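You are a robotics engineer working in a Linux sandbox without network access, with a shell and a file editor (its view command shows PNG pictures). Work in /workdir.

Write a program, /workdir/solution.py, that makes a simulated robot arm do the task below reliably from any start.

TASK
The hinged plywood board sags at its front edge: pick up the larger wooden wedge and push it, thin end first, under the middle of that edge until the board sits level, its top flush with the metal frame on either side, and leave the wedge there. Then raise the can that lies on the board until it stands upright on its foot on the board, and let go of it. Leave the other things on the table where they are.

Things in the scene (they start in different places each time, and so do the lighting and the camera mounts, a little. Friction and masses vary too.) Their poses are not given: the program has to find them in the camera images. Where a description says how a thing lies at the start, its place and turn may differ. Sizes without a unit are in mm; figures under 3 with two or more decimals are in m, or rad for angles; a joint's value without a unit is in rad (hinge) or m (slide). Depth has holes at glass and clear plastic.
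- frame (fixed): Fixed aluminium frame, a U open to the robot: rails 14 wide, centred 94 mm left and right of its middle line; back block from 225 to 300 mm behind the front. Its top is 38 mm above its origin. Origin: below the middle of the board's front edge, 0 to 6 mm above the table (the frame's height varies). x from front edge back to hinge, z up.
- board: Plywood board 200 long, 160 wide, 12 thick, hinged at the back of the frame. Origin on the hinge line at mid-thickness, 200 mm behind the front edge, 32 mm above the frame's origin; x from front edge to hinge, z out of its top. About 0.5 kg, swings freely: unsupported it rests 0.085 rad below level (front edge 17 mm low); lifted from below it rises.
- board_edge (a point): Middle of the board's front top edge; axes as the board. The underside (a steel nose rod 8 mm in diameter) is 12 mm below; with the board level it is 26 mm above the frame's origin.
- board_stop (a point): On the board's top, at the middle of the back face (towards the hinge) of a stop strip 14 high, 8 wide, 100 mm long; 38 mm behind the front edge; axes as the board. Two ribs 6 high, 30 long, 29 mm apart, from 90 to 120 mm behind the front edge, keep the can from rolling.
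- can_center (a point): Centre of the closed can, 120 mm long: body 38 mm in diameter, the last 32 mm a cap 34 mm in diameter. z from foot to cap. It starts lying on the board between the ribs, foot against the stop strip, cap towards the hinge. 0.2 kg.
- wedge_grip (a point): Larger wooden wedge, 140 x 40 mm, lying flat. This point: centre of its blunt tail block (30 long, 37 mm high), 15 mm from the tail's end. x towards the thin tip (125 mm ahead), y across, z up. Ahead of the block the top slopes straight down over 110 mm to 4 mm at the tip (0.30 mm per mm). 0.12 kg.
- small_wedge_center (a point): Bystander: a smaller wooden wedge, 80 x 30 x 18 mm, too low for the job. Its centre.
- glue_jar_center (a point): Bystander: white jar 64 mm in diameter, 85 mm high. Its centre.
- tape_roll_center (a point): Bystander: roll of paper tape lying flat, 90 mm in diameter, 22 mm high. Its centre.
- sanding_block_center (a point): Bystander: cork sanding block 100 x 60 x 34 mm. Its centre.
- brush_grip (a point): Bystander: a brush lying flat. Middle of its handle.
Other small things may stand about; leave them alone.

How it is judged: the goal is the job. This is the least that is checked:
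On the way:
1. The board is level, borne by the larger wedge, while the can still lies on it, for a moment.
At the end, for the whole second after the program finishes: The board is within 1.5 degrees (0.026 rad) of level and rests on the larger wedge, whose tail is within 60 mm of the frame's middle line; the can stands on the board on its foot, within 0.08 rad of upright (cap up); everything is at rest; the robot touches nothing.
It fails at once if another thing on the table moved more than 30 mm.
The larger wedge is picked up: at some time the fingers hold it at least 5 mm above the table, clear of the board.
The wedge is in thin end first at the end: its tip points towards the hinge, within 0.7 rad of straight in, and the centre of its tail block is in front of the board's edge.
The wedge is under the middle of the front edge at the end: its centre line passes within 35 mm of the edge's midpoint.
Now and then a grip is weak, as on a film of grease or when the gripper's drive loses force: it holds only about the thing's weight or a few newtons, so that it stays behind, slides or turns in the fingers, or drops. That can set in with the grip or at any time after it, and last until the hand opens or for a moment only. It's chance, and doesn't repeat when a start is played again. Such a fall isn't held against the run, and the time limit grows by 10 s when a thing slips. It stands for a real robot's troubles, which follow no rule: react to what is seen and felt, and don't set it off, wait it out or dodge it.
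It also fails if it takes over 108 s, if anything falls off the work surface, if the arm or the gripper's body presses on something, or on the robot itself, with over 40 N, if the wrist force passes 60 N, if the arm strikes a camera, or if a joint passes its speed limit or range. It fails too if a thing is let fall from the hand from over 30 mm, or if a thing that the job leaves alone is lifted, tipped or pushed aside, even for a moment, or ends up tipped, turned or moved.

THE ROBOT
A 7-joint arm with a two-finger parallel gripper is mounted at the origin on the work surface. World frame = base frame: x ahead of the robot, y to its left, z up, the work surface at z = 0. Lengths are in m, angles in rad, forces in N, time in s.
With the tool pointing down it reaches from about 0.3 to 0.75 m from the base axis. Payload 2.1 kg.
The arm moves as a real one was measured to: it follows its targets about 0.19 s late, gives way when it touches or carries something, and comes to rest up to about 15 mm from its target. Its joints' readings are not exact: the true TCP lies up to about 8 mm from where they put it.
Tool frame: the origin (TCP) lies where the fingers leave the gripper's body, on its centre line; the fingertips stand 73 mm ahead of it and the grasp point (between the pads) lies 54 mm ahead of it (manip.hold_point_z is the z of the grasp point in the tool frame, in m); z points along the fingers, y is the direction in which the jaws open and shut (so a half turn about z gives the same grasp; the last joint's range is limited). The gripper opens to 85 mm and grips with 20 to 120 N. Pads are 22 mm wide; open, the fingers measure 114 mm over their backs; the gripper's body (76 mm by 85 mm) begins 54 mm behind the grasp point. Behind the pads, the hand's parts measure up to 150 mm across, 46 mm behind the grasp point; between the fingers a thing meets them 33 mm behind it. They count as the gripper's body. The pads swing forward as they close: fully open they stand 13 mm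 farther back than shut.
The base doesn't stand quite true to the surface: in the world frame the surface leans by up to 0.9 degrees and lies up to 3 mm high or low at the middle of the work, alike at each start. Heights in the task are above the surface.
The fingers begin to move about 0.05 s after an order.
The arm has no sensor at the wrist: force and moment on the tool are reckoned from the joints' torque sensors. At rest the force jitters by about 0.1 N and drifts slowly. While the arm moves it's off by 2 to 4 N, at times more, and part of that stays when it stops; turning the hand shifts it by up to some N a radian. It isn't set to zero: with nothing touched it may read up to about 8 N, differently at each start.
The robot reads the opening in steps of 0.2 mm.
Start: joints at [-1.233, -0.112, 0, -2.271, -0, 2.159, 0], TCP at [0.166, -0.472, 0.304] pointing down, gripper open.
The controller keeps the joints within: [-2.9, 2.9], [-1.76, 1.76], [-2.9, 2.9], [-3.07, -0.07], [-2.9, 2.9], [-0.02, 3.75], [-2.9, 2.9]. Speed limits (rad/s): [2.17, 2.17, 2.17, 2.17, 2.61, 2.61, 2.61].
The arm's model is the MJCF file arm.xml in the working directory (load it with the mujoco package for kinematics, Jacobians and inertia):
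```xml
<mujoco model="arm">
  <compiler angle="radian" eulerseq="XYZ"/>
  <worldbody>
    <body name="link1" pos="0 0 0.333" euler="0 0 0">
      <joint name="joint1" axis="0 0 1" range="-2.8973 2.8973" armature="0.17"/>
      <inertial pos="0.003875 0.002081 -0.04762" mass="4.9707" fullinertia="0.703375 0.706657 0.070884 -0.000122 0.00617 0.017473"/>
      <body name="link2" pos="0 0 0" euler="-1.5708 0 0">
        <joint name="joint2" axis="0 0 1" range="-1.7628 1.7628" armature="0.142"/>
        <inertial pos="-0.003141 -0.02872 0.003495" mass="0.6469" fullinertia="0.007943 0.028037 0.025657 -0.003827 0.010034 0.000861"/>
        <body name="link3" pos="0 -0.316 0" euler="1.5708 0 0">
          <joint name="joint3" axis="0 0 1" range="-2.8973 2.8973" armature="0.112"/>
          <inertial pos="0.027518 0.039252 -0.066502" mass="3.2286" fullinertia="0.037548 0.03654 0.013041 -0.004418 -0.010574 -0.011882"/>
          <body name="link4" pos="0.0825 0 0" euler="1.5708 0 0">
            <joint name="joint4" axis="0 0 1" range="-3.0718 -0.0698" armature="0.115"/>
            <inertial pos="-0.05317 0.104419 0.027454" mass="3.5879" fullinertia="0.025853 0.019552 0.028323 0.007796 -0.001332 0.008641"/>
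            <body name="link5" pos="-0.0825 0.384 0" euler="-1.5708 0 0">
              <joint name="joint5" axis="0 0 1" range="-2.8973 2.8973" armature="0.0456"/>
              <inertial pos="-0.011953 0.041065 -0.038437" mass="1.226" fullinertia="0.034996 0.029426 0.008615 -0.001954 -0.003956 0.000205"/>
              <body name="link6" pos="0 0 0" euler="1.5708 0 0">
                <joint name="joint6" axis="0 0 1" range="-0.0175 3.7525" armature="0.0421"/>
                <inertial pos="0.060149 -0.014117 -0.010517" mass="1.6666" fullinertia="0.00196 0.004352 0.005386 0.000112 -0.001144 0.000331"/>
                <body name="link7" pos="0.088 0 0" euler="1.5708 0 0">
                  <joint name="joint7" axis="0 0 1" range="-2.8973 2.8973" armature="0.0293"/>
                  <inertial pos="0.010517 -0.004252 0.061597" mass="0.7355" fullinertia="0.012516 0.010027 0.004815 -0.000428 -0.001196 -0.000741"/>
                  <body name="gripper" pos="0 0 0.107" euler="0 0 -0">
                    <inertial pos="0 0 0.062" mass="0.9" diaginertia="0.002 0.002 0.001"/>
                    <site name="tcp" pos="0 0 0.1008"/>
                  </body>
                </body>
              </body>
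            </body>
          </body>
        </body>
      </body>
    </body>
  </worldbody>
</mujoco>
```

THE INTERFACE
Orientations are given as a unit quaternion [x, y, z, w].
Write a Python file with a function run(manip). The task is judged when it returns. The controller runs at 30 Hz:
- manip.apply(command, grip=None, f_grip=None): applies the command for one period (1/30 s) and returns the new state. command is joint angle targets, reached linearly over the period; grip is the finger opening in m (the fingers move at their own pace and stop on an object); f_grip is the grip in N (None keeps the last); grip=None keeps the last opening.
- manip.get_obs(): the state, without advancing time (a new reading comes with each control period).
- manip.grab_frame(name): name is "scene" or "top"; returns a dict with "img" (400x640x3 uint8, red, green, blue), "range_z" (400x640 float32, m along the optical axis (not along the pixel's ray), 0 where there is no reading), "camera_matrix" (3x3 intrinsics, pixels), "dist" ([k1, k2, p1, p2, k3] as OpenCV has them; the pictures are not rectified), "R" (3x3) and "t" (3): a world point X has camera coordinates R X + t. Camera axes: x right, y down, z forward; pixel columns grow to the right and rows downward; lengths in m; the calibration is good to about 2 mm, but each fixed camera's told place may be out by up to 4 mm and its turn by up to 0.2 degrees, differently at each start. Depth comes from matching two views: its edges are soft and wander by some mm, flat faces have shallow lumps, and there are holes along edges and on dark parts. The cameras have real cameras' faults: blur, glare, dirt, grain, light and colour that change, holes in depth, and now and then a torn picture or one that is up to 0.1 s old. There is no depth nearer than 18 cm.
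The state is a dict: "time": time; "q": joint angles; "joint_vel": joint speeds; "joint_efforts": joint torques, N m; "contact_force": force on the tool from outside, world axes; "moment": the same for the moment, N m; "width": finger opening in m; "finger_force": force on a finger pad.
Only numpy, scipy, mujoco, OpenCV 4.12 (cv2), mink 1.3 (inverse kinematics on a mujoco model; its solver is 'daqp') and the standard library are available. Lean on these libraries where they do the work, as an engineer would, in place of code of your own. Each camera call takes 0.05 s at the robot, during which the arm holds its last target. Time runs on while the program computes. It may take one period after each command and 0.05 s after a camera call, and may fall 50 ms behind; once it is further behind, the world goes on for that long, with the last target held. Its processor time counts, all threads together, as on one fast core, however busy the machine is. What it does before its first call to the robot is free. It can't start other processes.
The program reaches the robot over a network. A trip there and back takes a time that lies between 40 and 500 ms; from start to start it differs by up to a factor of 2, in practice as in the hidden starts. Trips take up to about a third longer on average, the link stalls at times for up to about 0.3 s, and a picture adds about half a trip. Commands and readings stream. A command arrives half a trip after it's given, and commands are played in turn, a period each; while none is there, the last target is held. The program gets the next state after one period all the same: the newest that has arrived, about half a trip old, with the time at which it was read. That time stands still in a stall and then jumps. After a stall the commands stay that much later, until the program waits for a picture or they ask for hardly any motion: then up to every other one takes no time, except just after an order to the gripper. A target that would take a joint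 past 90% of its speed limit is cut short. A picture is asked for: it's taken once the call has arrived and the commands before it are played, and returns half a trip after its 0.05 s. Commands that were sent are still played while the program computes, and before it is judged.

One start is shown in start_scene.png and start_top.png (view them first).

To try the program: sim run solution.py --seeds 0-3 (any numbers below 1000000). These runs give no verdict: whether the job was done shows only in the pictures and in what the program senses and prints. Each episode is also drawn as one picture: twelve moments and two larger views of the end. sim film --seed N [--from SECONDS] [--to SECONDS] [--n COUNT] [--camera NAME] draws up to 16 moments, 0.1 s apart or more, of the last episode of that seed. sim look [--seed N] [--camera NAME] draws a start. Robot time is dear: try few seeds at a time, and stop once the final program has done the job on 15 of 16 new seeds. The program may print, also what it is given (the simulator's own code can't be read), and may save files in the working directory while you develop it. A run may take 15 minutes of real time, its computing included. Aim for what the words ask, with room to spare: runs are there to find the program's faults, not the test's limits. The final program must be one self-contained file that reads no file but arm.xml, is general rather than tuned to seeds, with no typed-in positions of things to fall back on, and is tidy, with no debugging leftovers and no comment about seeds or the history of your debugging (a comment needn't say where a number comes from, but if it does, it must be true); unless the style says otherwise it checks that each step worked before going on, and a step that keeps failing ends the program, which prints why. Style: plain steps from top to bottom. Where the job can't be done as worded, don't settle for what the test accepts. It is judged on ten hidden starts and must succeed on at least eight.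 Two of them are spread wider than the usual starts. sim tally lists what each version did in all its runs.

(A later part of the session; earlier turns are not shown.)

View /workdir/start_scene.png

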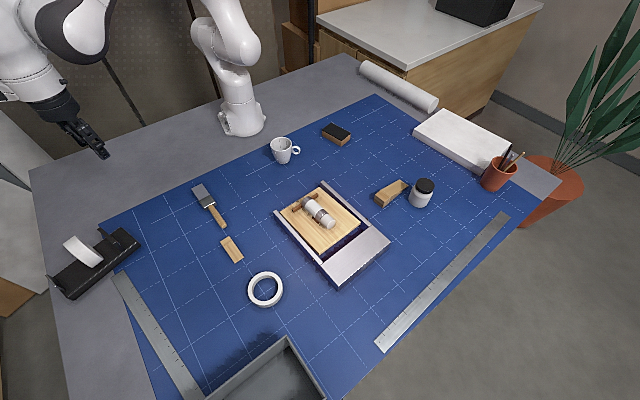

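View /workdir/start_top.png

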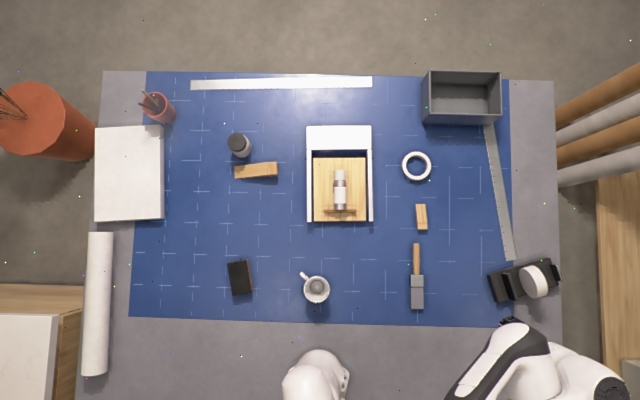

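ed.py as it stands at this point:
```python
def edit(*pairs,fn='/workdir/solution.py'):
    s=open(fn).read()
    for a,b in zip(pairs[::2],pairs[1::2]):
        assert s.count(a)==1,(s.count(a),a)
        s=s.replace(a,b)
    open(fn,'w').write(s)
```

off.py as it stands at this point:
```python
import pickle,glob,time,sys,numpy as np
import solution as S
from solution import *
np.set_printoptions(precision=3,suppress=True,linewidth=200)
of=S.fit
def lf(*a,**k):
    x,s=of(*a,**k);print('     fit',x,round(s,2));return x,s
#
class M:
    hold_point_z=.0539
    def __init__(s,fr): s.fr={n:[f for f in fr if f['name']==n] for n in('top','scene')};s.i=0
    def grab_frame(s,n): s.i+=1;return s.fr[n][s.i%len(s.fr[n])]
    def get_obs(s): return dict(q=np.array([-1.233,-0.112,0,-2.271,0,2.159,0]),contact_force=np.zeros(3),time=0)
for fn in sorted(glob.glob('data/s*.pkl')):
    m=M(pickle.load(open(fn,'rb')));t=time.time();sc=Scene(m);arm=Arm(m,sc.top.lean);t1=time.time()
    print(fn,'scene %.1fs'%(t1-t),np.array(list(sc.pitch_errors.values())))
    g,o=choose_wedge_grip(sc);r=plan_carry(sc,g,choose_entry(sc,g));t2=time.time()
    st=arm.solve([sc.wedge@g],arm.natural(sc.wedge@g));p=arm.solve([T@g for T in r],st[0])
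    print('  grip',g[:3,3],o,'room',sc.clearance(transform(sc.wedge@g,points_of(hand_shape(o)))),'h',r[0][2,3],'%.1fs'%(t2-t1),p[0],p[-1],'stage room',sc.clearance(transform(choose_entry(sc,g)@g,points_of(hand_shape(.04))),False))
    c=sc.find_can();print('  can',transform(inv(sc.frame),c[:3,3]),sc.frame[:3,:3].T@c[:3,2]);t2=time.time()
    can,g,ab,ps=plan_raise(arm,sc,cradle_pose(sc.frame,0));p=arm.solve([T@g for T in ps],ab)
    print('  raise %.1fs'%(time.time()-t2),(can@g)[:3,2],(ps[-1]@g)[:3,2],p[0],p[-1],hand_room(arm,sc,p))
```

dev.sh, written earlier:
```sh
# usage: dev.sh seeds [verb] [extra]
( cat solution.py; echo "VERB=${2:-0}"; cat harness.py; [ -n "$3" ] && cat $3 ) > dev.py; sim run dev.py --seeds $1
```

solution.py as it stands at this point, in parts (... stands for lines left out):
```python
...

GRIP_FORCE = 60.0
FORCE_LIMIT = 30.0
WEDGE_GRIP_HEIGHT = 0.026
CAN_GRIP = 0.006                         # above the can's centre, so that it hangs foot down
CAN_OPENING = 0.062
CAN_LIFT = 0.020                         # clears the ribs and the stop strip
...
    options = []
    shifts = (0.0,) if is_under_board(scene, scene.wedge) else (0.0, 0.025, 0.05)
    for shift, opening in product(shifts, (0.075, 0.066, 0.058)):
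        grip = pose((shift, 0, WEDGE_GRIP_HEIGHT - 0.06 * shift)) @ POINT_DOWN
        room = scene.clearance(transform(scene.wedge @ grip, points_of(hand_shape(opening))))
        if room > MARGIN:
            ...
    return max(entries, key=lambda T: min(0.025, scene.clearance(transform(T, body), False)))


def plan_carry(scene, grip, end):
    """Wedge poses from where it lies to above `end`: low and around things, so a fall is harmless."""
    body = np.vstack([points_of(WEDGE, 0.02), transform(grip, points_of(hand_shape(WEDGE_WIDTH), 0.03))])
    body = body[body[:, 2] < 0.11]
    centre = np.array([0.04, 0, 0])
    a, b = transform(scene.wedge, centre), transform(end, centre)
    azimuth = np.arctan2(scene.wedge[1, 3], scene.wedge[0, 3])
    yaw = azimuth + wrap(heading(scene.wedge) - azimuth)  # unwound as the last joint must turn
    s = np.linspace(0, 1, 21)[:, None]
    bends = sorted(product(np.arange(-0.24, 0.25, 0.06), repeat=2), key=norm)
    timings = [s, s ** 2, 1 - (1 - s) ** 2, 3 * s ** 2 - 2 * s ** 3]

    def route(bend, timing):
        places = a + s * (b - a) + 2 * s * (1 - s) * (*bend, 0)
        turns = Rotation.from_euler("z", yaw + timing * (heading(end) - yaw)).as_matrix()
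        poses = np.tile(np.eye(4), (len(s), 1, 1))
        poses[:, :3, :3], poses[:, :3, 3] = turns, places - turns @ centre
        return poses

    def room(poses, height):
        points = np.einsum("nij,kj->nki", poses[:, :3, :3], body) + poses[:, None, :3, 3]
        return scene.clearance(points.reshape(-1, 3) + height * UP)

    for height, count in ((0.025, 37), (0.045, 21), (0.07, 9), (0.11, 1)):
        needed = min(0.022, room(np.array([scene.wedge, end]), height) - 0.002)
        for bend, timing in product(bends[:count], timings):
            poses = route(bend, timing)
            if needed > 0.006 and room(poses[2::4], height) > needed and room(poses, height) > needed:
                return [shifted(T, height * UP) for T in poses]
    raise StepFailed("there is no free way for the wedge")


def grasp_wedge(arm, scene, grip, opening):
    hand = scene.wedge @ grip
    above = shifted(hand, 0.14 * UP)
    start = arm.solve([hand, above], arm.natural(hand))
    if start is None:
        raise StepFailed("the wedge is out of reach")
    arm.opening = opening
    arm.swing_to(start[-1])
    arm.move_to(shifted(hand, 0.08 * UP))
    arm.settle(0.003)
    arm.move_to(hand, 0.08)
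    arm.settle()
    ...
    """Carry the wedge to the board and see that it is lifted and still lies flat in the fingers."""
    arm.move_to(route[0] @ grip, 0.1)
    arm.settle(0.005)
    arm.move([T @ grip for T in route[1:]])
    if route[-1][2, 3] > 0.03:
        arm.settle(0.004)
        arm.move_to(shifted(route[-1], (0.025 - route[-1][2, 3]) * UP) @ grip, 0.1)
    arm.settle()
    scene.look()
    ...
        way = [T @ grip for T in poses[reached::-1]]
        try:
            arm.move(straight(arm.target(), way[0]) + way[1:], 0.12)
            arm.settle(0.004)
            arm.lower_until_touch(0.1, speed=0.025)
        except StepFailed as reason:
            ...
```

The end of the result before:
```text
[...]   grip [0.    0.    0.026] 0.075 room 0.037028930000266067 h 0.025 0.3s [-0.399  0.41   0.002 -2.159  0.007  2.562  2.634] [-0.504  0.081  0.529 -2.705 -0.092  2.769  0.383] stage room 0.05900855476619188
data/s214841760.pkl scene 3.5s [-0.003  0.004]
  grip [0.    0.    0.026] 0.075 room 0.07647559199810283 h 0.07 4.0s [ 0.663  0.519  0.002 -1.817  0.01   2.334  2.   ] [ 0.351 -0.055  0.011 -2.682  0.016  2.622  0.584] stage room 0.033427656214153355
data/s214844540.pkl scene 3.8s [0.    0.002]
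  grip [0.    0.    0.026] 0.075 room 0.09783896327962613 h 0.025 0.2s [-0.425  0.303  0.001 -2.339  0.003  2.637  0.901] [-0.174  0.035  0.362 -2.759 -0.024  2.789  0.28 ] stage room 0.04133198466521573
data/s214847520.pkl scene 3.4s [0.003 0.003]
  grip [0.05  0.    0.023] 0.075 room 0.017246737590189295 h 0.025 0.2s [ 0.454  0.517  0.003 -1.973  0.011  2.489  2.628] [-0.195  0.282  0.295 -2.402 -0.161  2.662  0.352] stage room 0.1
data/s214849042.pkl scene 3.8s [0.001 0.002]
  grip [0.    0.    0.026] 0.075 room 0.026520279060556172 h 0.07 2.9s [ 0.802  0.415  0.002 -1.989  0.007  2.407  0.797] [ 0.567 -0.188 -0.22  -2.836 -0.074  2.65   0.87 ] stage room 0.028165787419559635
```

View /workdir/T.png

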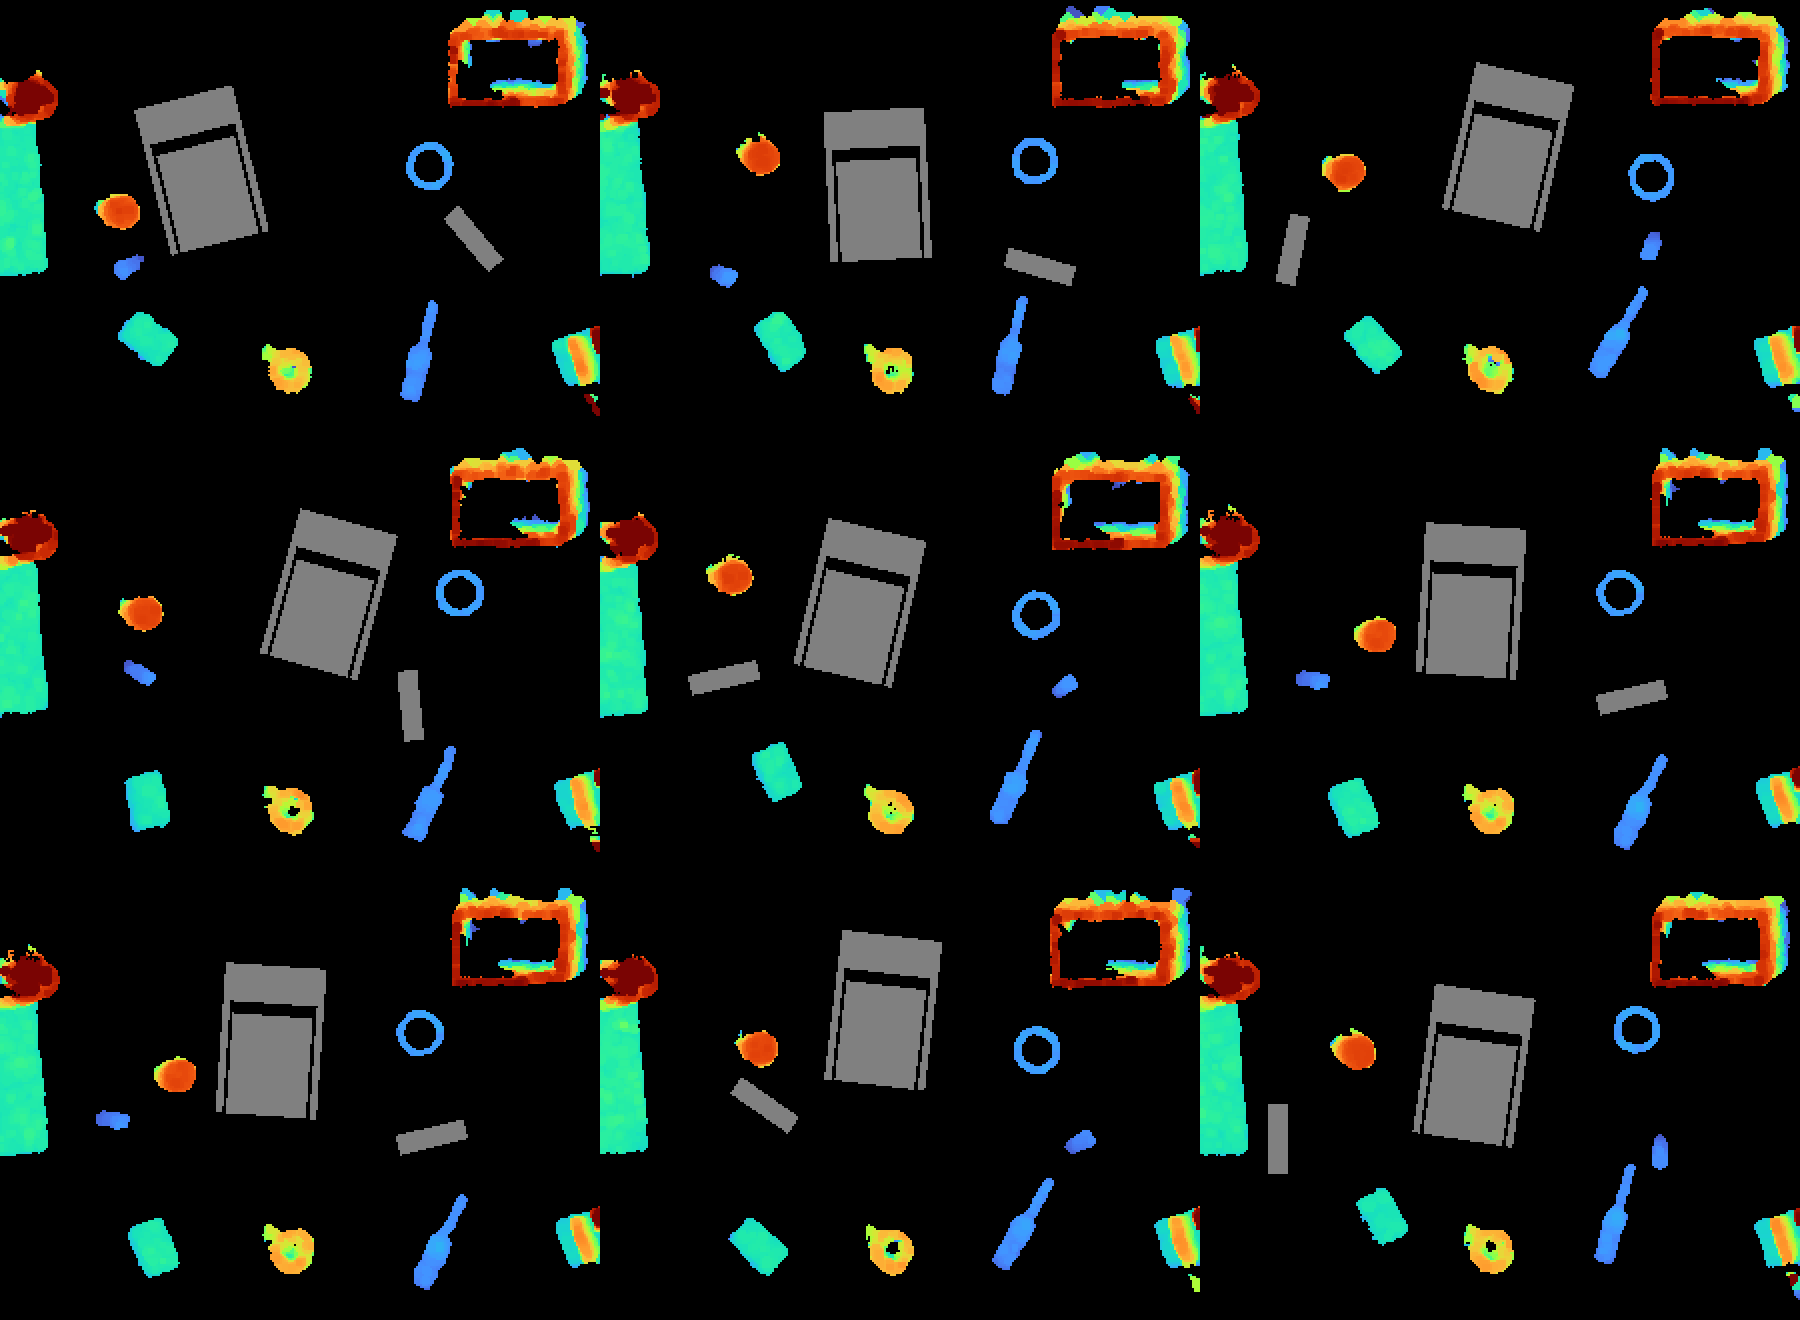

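```bash
cd /workdir; python - <<'E'
from ed import edit
s=open('solution.py').read()
a=s.index('def plan_carry(');b=s.index('def grasp_wedge(')
s=s[:a]+'''def plan_carry(scene, grip, end):
    """Wedge poses from where it lies to above `end`: low and around things, so a fall is harmless.

    Tries many cubic curves in (x, y, yaw), the least bent first, at one height after another.
    """
    azimuth = np.arctan2(scene.wedge[1, 3], scene.wedge[0, 3])
    yaw = azimuth + wrap(heading(scene.wedge) - azimuth)  # unwound as the last joint must turn
    first, last = np.r_[scene.wedge[:2, 3], yaw], np.r_[end[:2, 3], heading(end)]
    s = np.linspace(0, 1, 25)[:, None]
    bends = np.random.default_rng(0).normal(size=(1500, 2, 3)) * (0.15, 0.15, 1.2)
    bends *= np.linspace(0, 1, len(bends))[:, None, None] ** 0.7
    routes = first + s * (last - first) + np.hstack([3 * s * (1 - s) ** 2, 3 * s ** 2 * (1 - s)]) @ bends
    twist = abs(routes[..., 2] - np.arctan2(routes[..., 1], routes[..., 0])).max(1)
    radius = norm(routes[..., :2], axis=2)
    routes = routes[(twist <= max(2.6, twist[0])) & (radius.min(1) >= min(0.34, radius[0].min()))
                    & (radius.max(1) <= max(0.68, radius[0].max()))]

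    def cells_under(points):
        xy = (routes[..., :1] + 1j * routes[..., 1:2]
              + np.exp(1j * routes[..., 2:]) * (points[:, 0] + 1j * points[:, 1]))
        return tuple(np.clip(np.round((v - low) / CELL).astype(int), 0, size - 1)
                     for v, low, size in zip((xy.real, xy.imag), MAP_CORNER, MAP_SIZE))

    ground = np.maximum(scene.others, heights_of(station(scene.frame, scene.pitch)))
    outline = np.array(list(product(np.linspace(-0.015, WEDGE_TIP, 7), (-0.02, 0.02))))
    fingers = np.array([(0, -0.035), (0, 0.035)]) + grip[:2, 3]
    knuckles = np.array([(-0.005, -0.06), (0.025, -0.06), (-0.005, 0.06), (0.025, 0.06),
                         (-0.025, -0.02), (-0.025, 0.02)]) + grip[:2, 3]
    layers = [(0.0, cells_under(np.vstack([outline, fingers]))), (0.055, cells_under(knuckles))]
    for height in (CARRY_HEIGHT, 0.045, 0.07, 0.11):
        room = np.inf
        for above, cells in layers:
            free = (ground < height + above - MARGIN).astype(np.uint8)
            room = np.minimum(room, CELL * cv2.distanceTransform(free, cv2.DIST_L2, 5)[cells].min(2))
        at_ends = np.minimum(room[0, 0] + 0.08 * s, room[0, -1] + 0.08 * (1 - s)).T
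        clear = (room >= np.clip(at_ends - CELL, 0.006, 0.026)).all(1)
        if clear.any():
            return [pose((x, y, height), yaw) for x, y, yaw in routes[clear.argmax()]]
    raise StepFailed("there is no free way for the wedge")


'''+s[b:]
open('solution.py','w').write(s)
edit('WEDGE_GRIP_HEIGHT = 0.026\n','''WEDGE_GRIP_HEIGHT = 0.028
WEDGE_GRIP_LEAN = 0.2                    # towards the tip: leaves room behind the hand
CARRY_HEIGHT = 0.025
''','WEDGE_GRIP_HEIGHT - 0.06 * shift)) @','WEDGE_GRIP_HEIGHT - 0.06 * shift), pitch=WEDGE_GRIP_LEAN) @',
'> 0.03:\n        arm.settle(0.004)','> CARRY_HEIGHT:\n        arm.settle(0.004)','(0.025 - route[-1][2, 3])','(CARRY_HEIGHT - route[-1][2, 3])',
'arm.move([T @ grip for T in route[1:]])','arm.move([T @ grip for T in route[1:]], 0.2)')
E
OMP_NUM_THREADS=1 python off.py | grep -E "grip"; bash dev.sh 0-1 1
```

```text
  grip [0.    0.    0.028] 0.075 room 0.05514786822706968 h 0.025 0.3s [-0.637  0.572  0.089 -1.9    0.251  2.507  1.68 ] [-0.441  0.142  0.723 -2.584 -0.124  2.484  0.142] stage room 0.06062795229637268
  grip [0.    0.    0.028] 0.075 room 0.054290161188891975 h 0.045 0.3s [-0.491  0.335 -0.107 -2.23  -0.304  2.597 -1.619] [-0.087 -0.083  0.17  -2.76   0.038  2.473 -0.004] stage room 0.00825849811035366
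  grip [0.    0.    0.028] 0.075 room 0.03265028713183082 h 0.025 0.3s [ 0.676  0.571  0.038 -1.839  0.191  2.281  0.791] [ 0.287  0.171 -0.188 -2.498  0.165  2.468  0.191] stage room 0.0790752918476496
  grip [0.    0.    0.028] 0.075 room 0.04196489053116217 h 0.025 0.3s [-0.509  0.361  0.103 -2.31   0.219  2.828  2.419] [-0.652  0.177  0.651 -2.541 -0.075  2.483  0.339] stage room 0.07177046110310682
  grip [0.    0.    0.028] 0.075 room 0.08093941143545044 h 0.025 0.3s [ 0.539  0.567  0.092 -1.899  0.25   2.523  1.757] [ 0.219  0.144  0.102 -2.536  0.164  2.498  0.417] stage room 0.03778514632805694
  grip [0.    0.    0.028] 0.075 room 0.09272582554716416 h 0.025 0.2s [-0.524  0.356  0.052 -2.213  0.204  2.421  0.691] [-0.241  0.113  0.406 -2.595  0.01   2.501  0.227] stage room 0.05555767943372881
  grip [0.05  0.    0.025] 0.075 room 0.027968450171199876 h 0.025 0.3s [ 0.358  0.459  0.088 -2.138  0.188  2.76   2.445] [-0.285  0.375  0.383 -2.219 -0.128  2.363  0.307] stage room 0.1
  grip [0.    0.    0.028] 0.075 room 0.024684975130657965 h 0.07 0.3s [ 0.733  0.497  0.029 -1.822  0.156  2.169  0.659] [ 0.491 -0.113 -0.19  -2.71   0.19   2.444  0.602] stage room 0.02861875412059669
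seed 0: ran (58.71 s, 0.89 s of it while the program computed)
  peaks (forces smoothed over 0.04 s; joint_speed as a share of its limit): {'wrist_N': 12.99, 'joint_speed': 0.59}
  printed:
      0.0     fit [ 0.522 -0.217  3.251] 0.94
      0.0     choose_wedge_grip [0.    0.    0.028] 0.075 frame [ 0.544 -0.019 -0.   ] -0.27
      0.0     plan_carry h 0.025 skew 0.00
      7.9     settle 2.0s None err [ 2.  -0.2  1. ] ang 0.007 F [ 4.7 -5.5 -0.4]
     11.4     settle 2.0s None err [ 2.5 -0.1  0.3] ang 0.003 F [ 1.5 -6.6 -0.8]
     12.1     grip 39.5 mm 60 N
     14.5     settle 2.0s None err [-4.6  2.4  3.1] ang 0.010 F [ 1.9 -7.1 -0.7]
     19.3     settle 2.0s None err [ 1.6  0.  -1. ] ang 0.008 F [-5.2 -0.9 -1.4]
     19.3     fit [-0.005  0.005 -0.     0.006] 0.91
     19.3     correct [1.344 4.941 0.006]
     22.9     lower_until_touch 3.7s True err [ 1.7  0.4 -1. ] ang 0.011 F [-6.   0.5  7.4] z 0.0268
     26.9     settle 1.2s None err [ 9.4 -6.   0.3] ang 0.016 F [-8.  -3.4 10.6]
     26.9 board at -0.001 rad with the wedge 74 mm in
     30.1 board at -0.004 rad on the released wedge
     30.1     fit [0. 0. 0. 0. 0.] 0.85
     34.9     settle 2.0s None err [ 1.1 -1.1 -2.6] ang 0.015 F [-4.5 -0.9  2.1]
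     37.9     settle 1.9s None err [ 0.1  0.1 -0.9] ang 0.003 F [-4.9 -2.2  2.6]
     39.5     lower_until_touch 1.6s True err [ 0.4 -0.  -0.1] ang 0.001 F [-6.2  0.1  5.6] z 0.0574
     39.5     correct [-0.    -0.    -2.857]
     41.9     settle 2.0s None err [ 2.  -0.7  1.2] ang 0.005 F [-5.1  1.2  1.5]
     42.4     grip 36.1 mm 61 N
     43.6     settle 0.8s None err [0.6 0.2 2.3] ang 0.006 F [-5.8 -0.1 -1.3]
     48.8     settle 2.0s None err [ 2.7 -0.9 -1. ] ang 0.026 F [ 1.8 -1.6 -6. ]
     48.8     fit [0. 0. 0. 0. 0.] 0.65
     48.8 can held 0.023 rad from upright, 3 mm from its place
     52.2     lower_until_touch 3.5s True err [ 1.  -0.9 -0.2] ang 0.016 F [-1.1 -3.1 -1.8] z 0.1044
     54.5     fit [-0.012 -0.001  0.    -0.022 -0.009] 0.84
     54.5 the can stands on the board, seen 0.024 rad from upright
     54.5 done
     54.5 final pitch [np.float64(-0.0008), np.float64(-0.0023)]
     54.5 data/r16068377.pkl
seed 1: ran (59.13 s, 0.79 s of it while the program computed)
  peaks (forces smoothed over 0.04 s; joint_speed as a share of its limit): {'wrist_N': 11.09, 'joint_speed': 0.59}
  printed:
      0.0     fit [ 0.562 -0.313  3.841] 0.97
      0.0     choose_wedge_grip [0.    0.    0.028] 0.075 frame [ 0.512  0.158 -0.   ] 0.25
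      0.0     plan_carry h 0.025 skew 0.00
      6.9     settle 2.0s None err [ 3.5 -1.3  0.2] ang 0.003 F [-2.4  1.4 -0.8]
     10.5     settle 2.0s None err [ 1.3 -0.1 -2.5] ang 0.002 F [-3.3 -0.2  0.1]
     11.1     grip 39.6 mm 60 N
     12.7     settle 1.2s None err [-2.1  1.4  1.5] ang 0.014 F [-3.6  0.9  0.5]
     18.4     settle 2.0s None err [ 1.3 -4.6  0.8] ang 0.012 F [ 0.9  6.4 -1.4]
     18.4     fit [0.004 0.008 0.005 0.01 ] 0.91
     18.4     correct [-1.89   7.414 -0.088]
     22.3     lower_until_touch 3.9s True err [ 0.5  0.2 -0.1] ang 0.010 F [0.4 4.7 5.3] z 0.0234
     25.9     settle 1.2s None err [3.7 0.6 0.4] ang 0.001 F [0.6 5.2 2.2]
     25.9 board at -0.017 rad with the wedge 67 mm in
     28.6     settle 1.0s None err [-0.   0.1  0.4] ang 0.004 F [-1.3  3.4  3.9]
     28.6 board at +0.002 rad with the wedge 78 mm in
     31.5 board at +0.001 rad on the released wedge
     31.5     fit [0. 0. 0. 0. 0.] 0.86
     35.3     settle 1.4s None err [ 1.6 -0.4  1.3] ang 0.003 F [ 2.6  5.4 -0.6]
     38.5     settle 2.0s None err [ 2.6  1.  -0.6] ang 0.008 F [ 3.5  4.3 -2.9]
     40.5     lower_until_touch 2.0s True err [ 0.1  0.  -0.3] ang 0.000 F [0.7 5.3 9.3] z 0.0572
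     40.5     correct [-0.    -0.    -2.688]
     42.7     settle 1.8s None err [ 1.2  0.7 -0.2] ang 0.003 F [ 1.1  6.1 -1.8]
     43.2     grip 36.1 mm 63 N
     44.3     settle 0.6s None err [-1.   0.1  4.1] ang 0.001 F [ 2.4  5.4 -4.7]
     49.7     settle 2.0s None err [3.  1.5 0. ] ang 0.012 F [0.1 4.6 0.4]
     49.7     fit [0. 0. 0. 0. 0.] 0.71
     49.7 can held 0.011 rad from upright, 3 mm from its place
     53.0     lower_until_touch 3.3s True err [ 0.3 -0.6 -0.1] ang 0.009 F [-2.1  5.3  5.9] z 0.1045
     55.3     fit [-0.012 -0.005 -0.     0.008  0.006] 0.85
     55.3 the can stands on the board, seen 0.010 rad from upright
     55.3 done
     55.3 final pitch [np.float64(-0.001), np.float64(0.0002)]
     55.3 data/r16073342.pkl
seed 0 drawn, picture: /workdir/pics/film_11_0.png
seed 1 drawn, picture: /workdir/pics/film_11_1.png
2 run
```

View /workdir/pics/film_11_0.png

```bash
cd /workdir; cat > lg.py <<'E'
import pickle,numpy as np,mujoco,sys
np.set_printoptions(precision=1,suppress=True,linewidth=200,floatmode='fixed')
m=mujoco.MjModel.from_xml_path('arm.xml');m.site_pos[0,2]+=.054;d=mujoco.MjData(m)
def fk(q): d.qpos[:]=q;mujoco.mj_kinematics(m,d);return d.site_xpos[0]*1e3
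L=pickle.load(open(sys.argv[1],'rb'))[0]
for c,g,o in L[::int(sys.argv[4])]:
  if float(sys.argv[2])<o['time']<float(sys.argv[3]): print('%.2f'%o['time'],fk(o['q']),fk(c)-fk(o['q']),o['contact_force'],'%.1f %.1f'%(o['width']*1e3,o['finger_force']))
E
python lg.py data/r16068377.pkl 4.5 28 5;  python lg.py data/r16068377.pkl 48 54 5
```

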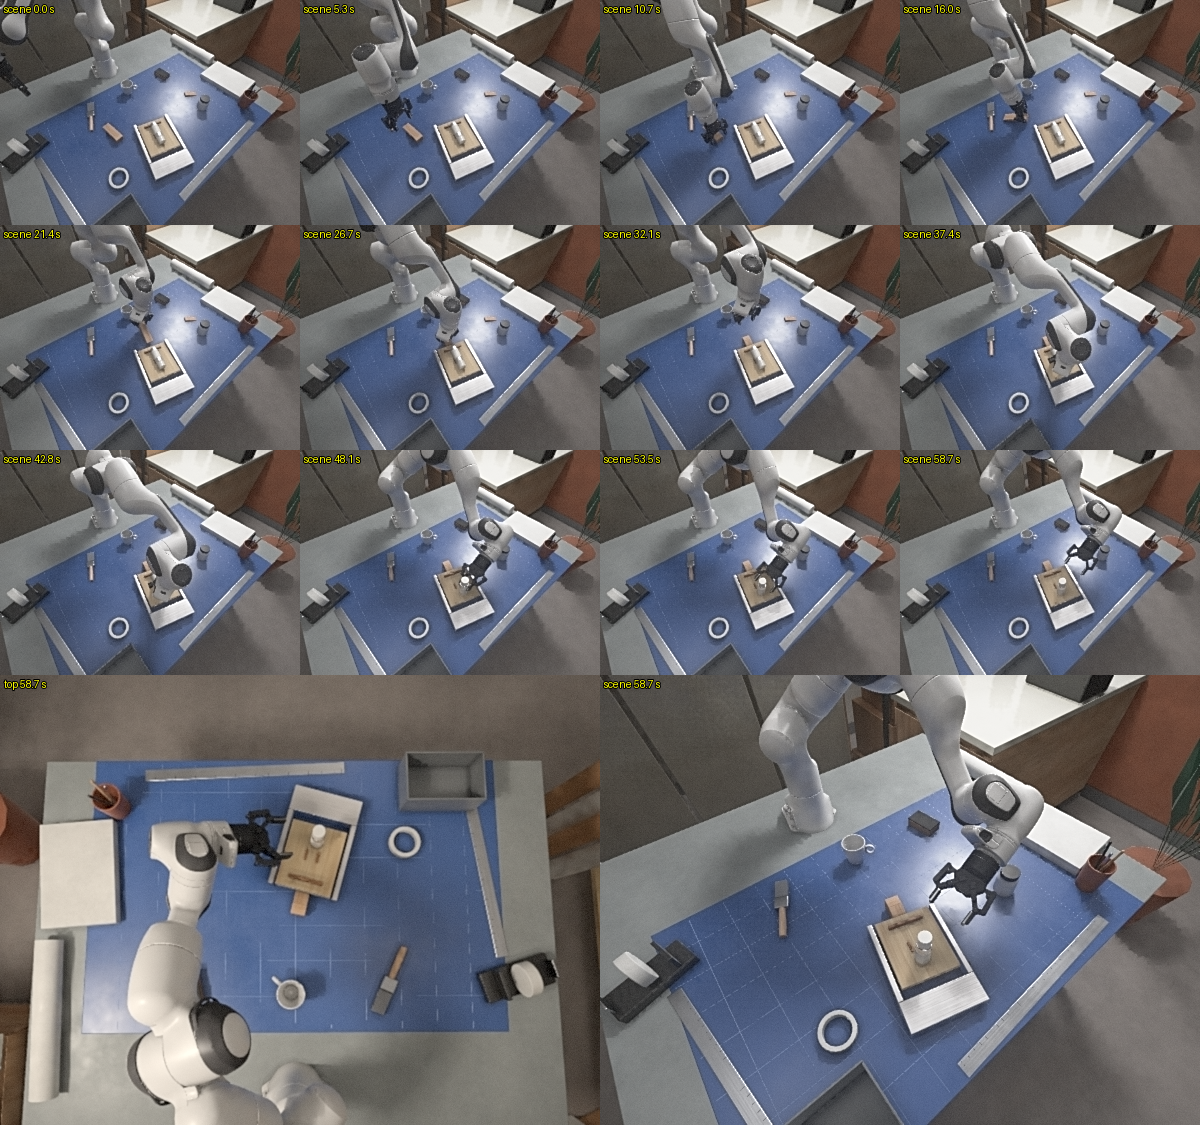

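```text
4.57 [ 386.6 -374.2  206.3] [ 73.1  66.2 -20.4] [ 4.3 -1.6 -2.4] 75.0 0.0
4.72 [ 416.1 -349.8  199.1] [ 65.6  68.5 -19.5] [ 4.6 -2.1 -0.9] 75.0 0.0
4.89 [ 446.5 -320.3  191.0] [ 52.3  62.6 -16.7] [ 4.4 -1.8 -2.4] 75.0 0.0
5.07 [ 471.6 -291.5  183.7] [ 39.4  52.7 -13.5] [ 5.2 -4.1 -1.8] 75.0 0.0
5.23 [ 490.5 -266.6  177.6] [ 28.4  41.0 -10.2] [ 4.9 -4.2 -1.4] 75.0 0.0
5.39 [ 504.0 -246.9  173.0] [18.5 27.6 -6.9] [ 5.1 -3.9 -1.7] 75.0 0.0
5.56 [ 513.7 -231.5  169.4] [ 10.3  14.0 -12.7] [ 4.3 -4.9 -2.2] 75.0 0.0
5.71 [ 518.6 -223.2  167.4] [  5.1   5.8 -46.8] [ 5.0 -6.1 -2.6] 75.0 0.0
5.88 [ 521.1 -220.3  165.2] [  2.1   2.7 -59.5] [ 5.2 -5.1 -0.6] 75.0 0.0
6.07 [ 521.1 -219.9  143.5] [  0.9   2.6 -49.8] [ 5.0 -3.9 -1.0] 75.0 0.0
6.22 [ 518.4 -218.8  114.6] [  5.3   1.6 -21.7] [ 5.6 -6.4 -3.1] 75.0 0.0
6.40 [ 518.6 -218.8   96.8] [7.0 1.5 1.8] [ 5.2 -5.1 -1.5] 75.0 0.0
6.56 [ 519.2 -218.3   91.0] [ 7.3  1.3 13.8] [ 4.0 -5.1 -1.6] 75.0 0.0
6.73 [ 520.5 -218.1   91.4] [ 6.6  1.0 18.2] [ 4.2 -4.3 -1.6] 75.0 0.0
6.85 [ 521.7 -218.2   92.8] [ 5.4  1.2 20.7] [ 3.5 -4.0 -2.7] 75.0 0.0
7.05 [ 524.4 -219.3   98.6] [ 2.1  2.7 16.9] [ 3.1 -4.8 -2.7] 75.0 0.0
7.22 [ 526.3 -220.3  103.9] [-1.1  4.4 11.9] [ 4.1 -3.6 -2.4] 75.0 0.0
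7.40 [ 527.4 -220.9  107.2] [-3.9  6.0  7.8] [ 4.6 -5.0 -2.7] 75.0 0.0
7.57 [ 526.9 -220.3  108.2] [-4.9  6.3  5.9] [ 5.4 -4.7 -2.7] 75.0 0.0
7.71 [ 525.8 -219.5  107.9] [-4.8  5.7  5.5] [ 6.0 -4.3 -3.1] 75.0 0.0
7.89 [ 524.3 -218.2  106.9] [-3.7  4.5  6.2] [ 6.6 -4.3 -2.3] 75.0 0.0
8.06 [ 523.3 -217.5  106.2] [-2.8  3.4  3.7] [ 6.7 -4.4 -2.2] 75.0 0.0
8.22 [ 522.8 -217.2  106.0] [-2.3  2.5 -3.3] [ 6.4 -4.5 -1.8] 75.0 0.0
8.38 [ 522.8 -217.1  105.9] [ -2.5   1.9 -15.1] [ 6.2 -4.5 -1.7] 75.0 0.0
8.57 [ 522.3 -216.8  105.2] [ -2.4   1.0 -30.6] [ 6.3 -4.4 -1.1] 75.0 0.0
8.72 [ 519.9 -215.4   98.9] [ -0.1  -1.2 -43.5] [ 5.2 -4.8 -0.8] 75.0 0.0
8.88 [ 518.3 -215.5   86.7] [  2.1  -2.1 -48.8] [ 4.6 -3.9 -1.2] 75.0 0.0
9.06 [ 517.2 -216.4   67.6] [  4.4  -1.5 -43.0] [ 2.4 -6.0 -1.6] 75.0 0.0
9.22 [ 516.7 -216.5   48.9] [  6.3  -1.6 -31.6] [ 3.9 -5.6 -0.8] 75.0 0.0
9.40 [ 515.9 -215.6   30.4] [  9.0  -3.0 -14.1] [ 4.5 -4.9 -2.2] 75.0 0.0
9.57 [ 515.4 -214.4   19.7] [11.3 -5.1 -0.0] [ 4.2 -5.6 -2.3] 75.0 0.0
9.73 [ 516.8 -214.2   15.8] [12.1 -6.6  8.3] [ 4.0 -6.6 -2.0] 75.0 0.0
9.90 [ 520.3 -216.0   17.9] [ 9.2 -5.4  9.3] [ 3.7 -6.3 -0.7] 75.0 0.0
10.04 [ 523.8 -218.3   20.5] [ 4.6 -2.6  8.0] [ 2.8 -6.1 -1.4] 75.0 0.0
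10.22 [ 526.5 -220.3   22.6] [0.5 0.3 6.9] [ 4.1 -5.5 -1.5] 75.0 0.0
10.39 [ 527.2 -220.8   23.2] [-2.1  2.2  7.0] [ 4.2 -5.5 -1.3] 75.0 0.0
10.57 [ 526.7 -220.4   22.8] [-3.2  2.8  8.2] [ 4.3 -5.6 -1.1] 75.0 0.0
10.73 [ 525.6 -219.5   22.2] [-3.2  2.5 10.0] [ 4.7 -5.7 -0.6] 75.0 0.0
10.89 [ 524.7 -218.6   22.4] [-3.1  1.8 11.0] [ 4.5 -5.4 -0.1] 75.0 0.0
11.05 [ 524.3 -217.9   23.4] [-3.3  1.1 10.7] [ 4.9 -5.4 -1.5] 75.0 0.0
11.23 [ 524.3 -217.6   25.1] [-4.0  0.8  9.3] [ 4.0 -5.6 -2.4] 75.0 0.0
11.38 [ 524.5 -217.6   26.1] [-5.0  0.8  8.0] [ 3.1 -5.4 -2.5] 75.0 0.0
11.56 [ 524.6 -217.8   26.8] [-5.5  1.0  7.2] [ 3.4 -5.3 -2.9] 75.0 0.0
11.72 [ 524.6 -217.9   26.8] [-5.4  1.1  7.2] [ 3.6 -5.2 -2.9] 72.6 0.0
11.89 [ 524.6 -218.0   26.8] [-5.4  1.2  7.2] [ 3.8 -5.8 -2.7] 48.4 0.5
12.06 [ 524.9 -218.3   28.3] [-5.8  1.5  5.8] [ 4.2 -5.5 -4.8] 39.5 59.5
12.23 [ 524.2 -217.9   27.7] [-6.2  1.3 14.5] [ 4.2 -5.3 -4.3] 39.5 59.5
12.38 [ 524.0 -217.8   27.6] [-6.7  1.4 28.5] [ 3.9 -5.0 -4.0] 39.5 59.5
12.53 [ 523.9 -217.7   27.9] [-7.4  1.4 33.2] [ 4.3 -4.8 -4.6] 39.5 59.5
12.73 [ 525.3 -217.2   37.4] [-9.7  0.8 28.5] [ 4.1 -4.5 -4.0] 39.5 59.5
12.90 [ 526.4 -217.2   49.0] [-12.4   0.6  17.1] [ 5.0 -5.3 -3.2] 39.5 59.6
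13.06 [ 525.1 -217.1   55.3] [-12.2   0.3   8.1] [ 6.0 -5.6 -2.8] 39.5 59.6
13.22 [ 522.9 -217.3   57.6] [-10.1   0.3   3.2] [ 5.6 -5.7 -2.7] 39.5 59.6
13.38 [ 520.3 -217.2   56.4] [-6.8  0.0  2.5] [ 4.3 -5.8 -2.8] 39.5 59.6
13.57 [ 517.9 -216.9   54.9] [-2.9 -0.5  3.1] [ 3.3 -4.9 -2.5] 39.5 59.6
13.72 [ 517.1 -216.8   54.3] [-0.3 -0.9  2.8] [ 4.0 -5.6 -2.8] 39.5 59.6
13.88 [ 517.0 -216.8   54.2] [ 1.4 -1.3  2.0] [ 4.2 -5.4 -2.7] 39.5 59.6
14.03 [ 517.1 -216.7   54.2] [ 2.9 -1.6  1.0] [ 4.1 -5.3 -2.7] 39.5 59.6
14.22 [ 517.3 -216.2   54.2] [ 4.2 -2.6  0.0] [ 3.9 -5.5 -2.6] 39.5 59.6
14.38 [ 517.5 -215.7   54.2] [ 5.4 -3.8 -0.9] [ 3.7 -5.7 -2.6] 39.5 59.6
14.56 [ 517.5 -215.0   53.8] [ 5.8 -4.5 -1.4] [ 3.5 -6.1 -2.6] 39.5 59.6
14.73 [ 517.7 -214.8   53.0] [ 1.8 -1.3 -1.0] [ 3.6 -5.8 -3.1] 39.5 59.6
14.90 [ 518.0 -215.0   51.9] [-7.7  6.7 -0.2] [ 4.0 -6.0 -2.9] 39.5 59.6
15.06 [ 518.0 -215.0   51.1] [-22.2  19.7   0.8] [ 3.8 -6.0 -2.7] 39.5 59.6
15.21 [ 517.0 -211.5   49.3] [-38.5  33.2   2.7] [ 4.1 -7.0 -1.0] 39.5 59.6
15.39 [ 509.1 -199.4   42.7] [-49.7  41.6   9.5] [ 4.9 -5.7 -3.7] 39.5 59.5
15.55 [ 495.3 -186.2   39.2] [-54.2  51.0  13.2] [ 4.9 -6.2 -4.4] 39.5 59.5
15.72 [ 478.1 -168.1   39.3] [-53.3  56.9  13.3] [ 6.9 -3.0 -2.8] 39.5 59.5
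15.90 [ 458.8 -144.0   40.8] [-47.7  57.9  12.1] [ 4.5 -2.3 -3.2] 39.5 59.6
16.06 [ 442.6 -121.3   41.4] [-41.8  60.5  11.7] [ 4.7 -2.2 -3.5] 39.5 59.6
16.18 [ 430.1 -102.2   41.9] [-35.7  65.1  11.4] [ 5.7 -2.7 -3.4] 39.5 59.6
16.39 [413.2 -69.8  43.7] [-20.6  52.8   9.7] [ 3.1 -1.1 -3.8] 39.5 59.6
16.57 [403.9 -43.0  46.1] [-9.6 41.2  7.5] [ 3.2  1.1 -3.1] 39.5 59.6
16.73 [396.8 -24.0  46.8] [ 0.8 32.4  6.7] [ 1.4  1.2 -3.7] 39.5 59.6
16.88 [392.1  -9.0  47.7] [ 9.2 23.8  6.0] [ 1.5 -0.2 -2.1] 39.5 59.6
17.06 [392.8   3.6  51.7] [11.2 14.5  1.9] [-0.5  2.2 -2.1] 39.5 59.6
17.23 [396.3  12.2  54.4] [ 8.9  7.2 -0.7] [-2.6  0.3 -2.8] 39.5 59.6
17.39 [399.5  16.8  54.4] [ 7.9  2.5 -1.3] [-2.3 -1.2 -3.2] 39.5 59.6
17.57 [402.0  19.2  53.6] [ 6.2 -0.2 -0.4] [-4.4 -1.5 -5.5] 39.5 59.6
17.73 [403.3  19.2  53.0] [ 5.2 -0.5  0.5] [-5.6 -0.1 -4.6] 39.5 59.6
17.89 [405.0  19.1  52.7] [ 3.5 -0.2  1.1] [-4.8  1.0 -4.4] 39.5 59.6
18.06 [406.1  19.3  52.5] [ 1.9 -0.3  1.7] [-4.0  0.6 -3.0] 39.5 59.7
18.23 [406.6  19.5  52.6] [ 0.9 -0.5  1.9] [-4.2  0.3 -3.3] 39.5 59.7
18.38 [406.6  19.5  52.7] [ 0.3 -0.5  2.2] [-4.2  0.3 -3.3] 39.5 59.7
18.56 [406.6  19.5  52.7] [-0.0 -0.5  2.4] [-4.2  0.2 -3.2] 39.5 59.7
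18.71 [406.6  19.5  52.7] [-0.6 -0.5  2.7] [-4.0  0.2 -3.3] 39.5 59.7
18.90 [406.6  19.5  52.7] [-1.1 -0.5  3.0] [-3.6 -0.1 -3.5] 39.5 59.7
19.04 [406.6  19.5  52.7] [-1.6 -0.5  3.3] [-3.3 -0.5 -3.4] 39.5 59.7
19.20 [406.6  19.5  52.7] [-2.0 -0.5  3.6] [-3.4  0.1 -3.4] 39.5 59.7
20.82 [406.6  19.5  52.7] [-2.4 -0.7  1.6] [-3.2  0.4 -3.3] 39.5 59.7
20.98 [406.6  19.5  52.7] [-2.7 -0.8 -1.2] [-3.2  0.4 -3.3] 39.5 59.7
21.16 [406.6  19.5  52.7] [-3.0 -0.9 -4.7] [-3.2  0.5 -3.4] 39.5 59.7
21.31 [406.6  19.5  52.7] [-3.4 -1.0 -9.1] [-3.3  0.6 -3.3] 39.5 59.7
21.48 [405.9  20.0  51.7] [ -2.9  -1.5 -13.4] [-3.0  1.2 -3.3] 39.5 59.8
21.64 [404.2  20.5  49.3] [ -1.0  -2.2 -16.2] [-2.3  1.3 -4.2] 39.5 59.8
21.82 [403.1  19.6  44.9] [  0.9  -1.2 -16.5] [-1.7  2.1 -2.8] 39.5 59.7
21.98 [403.0  18.6  39.8] [  1.6   0.4 -15.4] [-3.6  1.3 -2.1] 39.5 59.7
22.15 [403.6  18.3  34.1] [  1.4   1.3 -12.7] [-3.2  1.0 -2.5] 39.5 59.7
22.15 [403.6  18.3  34.1] [  1.3   1.7 -15.7] [-3.2  1.0 -2.5] 39.5 59.7
22.48 [406.1  19.1  28.3] [-0.9  0.1 -3.7] [-4.0  1.3  0.5] 39.5 59.9
22.62 [406.5  19.2  28.1] [-1.2 -0.2  0.3] [-3.9  1.3  0.1] 39.5 59.8
22.82 [407.0  19.3  27.5] [-1.7 -0.3  1.0] [-4.6  2.0  5.2] 39.5 60.4
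22.99 [407.0  19.3  27.5] [-1.9 -0.4  0.9] [-3.8  1.4  2.3] 39.5 60.0
23.12 [407.0  19.3  27.5] [-1.3 -0.9  1.0] [-3.8  1.3  2.1] 39.5 60.0
23.32 [407.0  19.3  27.5] [ 1.1 -1.9  1.3] [-3.9  1.3  2.2] 39.5 60.0
23.48 [407.2  19.3  27.5] [ 5.2 -3.4  1.5] [-3.7  1.7  0.8] 39.5 60.0
23.65 [408.0  18.7  27.9] [10.4 -5.2  1.2] [-3.8  0.5 -1.3] 39.5 59.9
23.80 [409.3  17.5  28.6] [17.0 -6.6  0.3] [-3.8  0.4 -3.3] 39.5 59.7
23.99 [413.5  15.4  29.4] [22.2 -7.8 -1.1] [-4.0  0.8 -4.6] 39.5 59.7
24.06 [416.0  14.6  29.6] [ 28.3 -10.0  -2.2] [-3.4  0.3 -5.2] 39.5 59.7
24.29 [427.0  11.0  30.3] [25.0 -9.3 -3.0] [-2.9 -0.6 -3.0] 39.5 59.8
24.47 [433.5   9.5  29.5] [ 28.7 -11.9  -3.9] [-4.2 -0.9 -0.6] 39.5 59.9
24.62 [437.3   9.1  29.9] [ 35.7 -16.2  -5.4] [-4.1  1.0 -1.4] 39.5 59.8
24.81 [444.1   6.5  30.1] [ 39.2 -18.7  -7.5] [-5.5  1.9 -1.6] 39.5 59.8
24.98 [448.5   3.2  29.6] [ 44.5 -19.5  -8.8] [-8.6  1.7  1.5] 39.5 60.2
25.15 [455.9  -0.5  29.9] [ 39.5 -17.5 -14.3] [-7.9  2.3 -0.8] 39.5 59.9
25.29 [464.7  -4.6  29.2] [ 33.6 -14.0 -16.9] [-8.2  1.7  0.7] 39.5 60.1
25.48 [477.9 -10.3  28.1] [ 23.3  -7.9 -16.5] [-7.4  1.4  2.4] 39.5 60.0
25.61 [484.7 -12.9  27.2] [ 17.9  -4.1 -14.8] [-7.6  1.4  5.1] 39.5 60.0
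25.78 [490.4 -14.9  27.0] [ 10.9   0.5 -14.6] [-8.8  1.7  9.9] 39.5 60.3
25.99 [494.8 -15.7  26.9] [  6.2   1.8 -14.5] [-8.8  0.9 10.2] 39.5 60.3
26.14 [497.3 -15.7  26.9] [  0.7   4.6 -14.4] [-7.9  0.5  9.5] 39.5 60.2
26.29 [498.0 -15.6  26.9] [ -3.4   6.8 -14.2] [-7.3  0.3  8.1] 39.5 60.5
26.49 [498.1 -15.4  26.9] [ -6.4   8.6 -14.1] [-6.3 -0.2  7.4] 39.5 60.7
26.66 [498.1 -15.3  26.9] [ -9.2  10.4 -14.0] [-5.8 -0.6  6.9] 39.5 60.7
26.82 [498.2 -15.2  26.9] [-12.2  12.1 -13.9] [-5.8 -1.7  7.6] 39.5 60.5
48.07 [700.6 -55.6 126.2] [-6.2 -2.4  6.9] [ 2.6 -2.0 -8.7] 36.1 60.8
48.25 [700.7 -55.8 126.4] [-8.2 -2.8  6.3] [ 1.8 -2.2 -8.6] 36.1 60.8
48.41 [700.3 -56.0 126.1] [-9.9 -3.1  6.1] [ 2.4 -1.5 -8.5] 36.1 60.8
48.57 [699.1 -57.0 125.1] [-10.2  -2.3   7.0] [ 2.4 -2.2 -7.8] 36.1 60.8
48.73 [697.3 -58.3 124.2] [-9.4 -0.7  8.2] [ 3.2 -0.5 -7.8] 36.1 60.8
50.31 [692.2 -61.0 126.2] [-2.9  3.5  3.7] [ 3.0 -0.4 -7.8] 36.1 60.8
50.46 [692.2 -61.0 126.1] [-1.9  4.7  0.4] [ 2.9 -0.3 -7.7] 36.1 60.8
50.63 [692.3 -60.1 125.5] [-1.4  4.8 -2.8] [ 2.5 -0.5 -7.5] 36.1 60.8
50.73 [692.3 -58.7 124.5] [-0.9  3.7 -5.8] [ 2.7 -1.4 -7.8] 36.1 60.8
50.97 [691.7 -55.8 121.3] [ 0.5  0.1 -6.7] [ 2.4 -1.9 -7.8] 36.1 60.8
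51.12 [691.1 -54.8 119.5] [ 2.1 -1.9 -9.6] [ 1.6 -2.3 -7.9] 36.1 60.8
51.28 [690.5 -54.1 117.8] [  3.9  -3.7 -13.1] [ 1.3 -0.9 -8.0] 36.1 60.8
51.47 [690.1 -54.4 114.2] [  5.5  -4.5 -14.5] [ 1.9 -0.1 -7.8] 36.1 60.8
51.62 [689.5 -55.8 109.1] [  7.4  -3.6 -13.7] [ 2.9 -0.5 -6.9] 36.1 60.8
51.78 [689.2 -57.1 105.8] [ 3.0 -0.6 -4.1] [ 2.5 -1.2 -4.2] 36.1 61.0
51.98 [689.2 -57.4 105.6] [-0.1  0.4  0.2] [ 0.7 -1.2 -1.5] 36.1 61.1
52.14 [690.2 -57.8 105.5] [-1.0  0.8  0.3] [ 0.5 -2.1 -1.8] 36.1 61.2
52.27 [690.2 -57.9 105.5] [-1.0  0.9  0.2] [ 1.1 -2.0 -4.0] 36.1 61.2
52.48 [690.2 -57.9 105.5] [-1.0  0.9  0.2] [ 1.3 -2.1 -4.0] 36.1 61.2
52.62 [690.1 -57.8 105.4] [-1.0  0.9  0.3] [ 1.9 -2.5 -7.8] 56.7 0.0
52.79 [690.1 -57.8 105.4] [-1.0  0.9  0.3] [ 2.2 -2.6 -8.0] 79.8 0.0
52.97 [690.1 -57.8 105.4] [-1.0  0.9  0.3] [ 2.1 -2.5 -7.9] 85.1 0.0
53.13 [690.1 -57.8 105.4] [-1.9  4.1  2.6] [ 2.2 -2.5 -7.7] 85.1 0.0
53.31 [690.1 -57.8 105.4] [-3.6 12.3  8.6] [ 2.4 -2.3 -7.6] 85.1 0.0
53.47 [690.2 -57.3 105.4] [-6.4 25.0 18.3] [ 1.8 -2.3 -7.0] 85.1 0.0
53.63 [690.6 -52.8 105.7] [-10.6  36.9  31.0] [ 2.0 -2.8 -7.7] 85.1 0.0
53.81 [689.8 -42.3 111.6] [-14.6  42.6  39.1] [ 1.0 -3.2 -7.2] 85.1 0.0
53.95 [688.0 -29.3 122.4] [-17.0  42.2  39.1] [ 2.9 -2.6 -6.9] 85.1 0.0
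```

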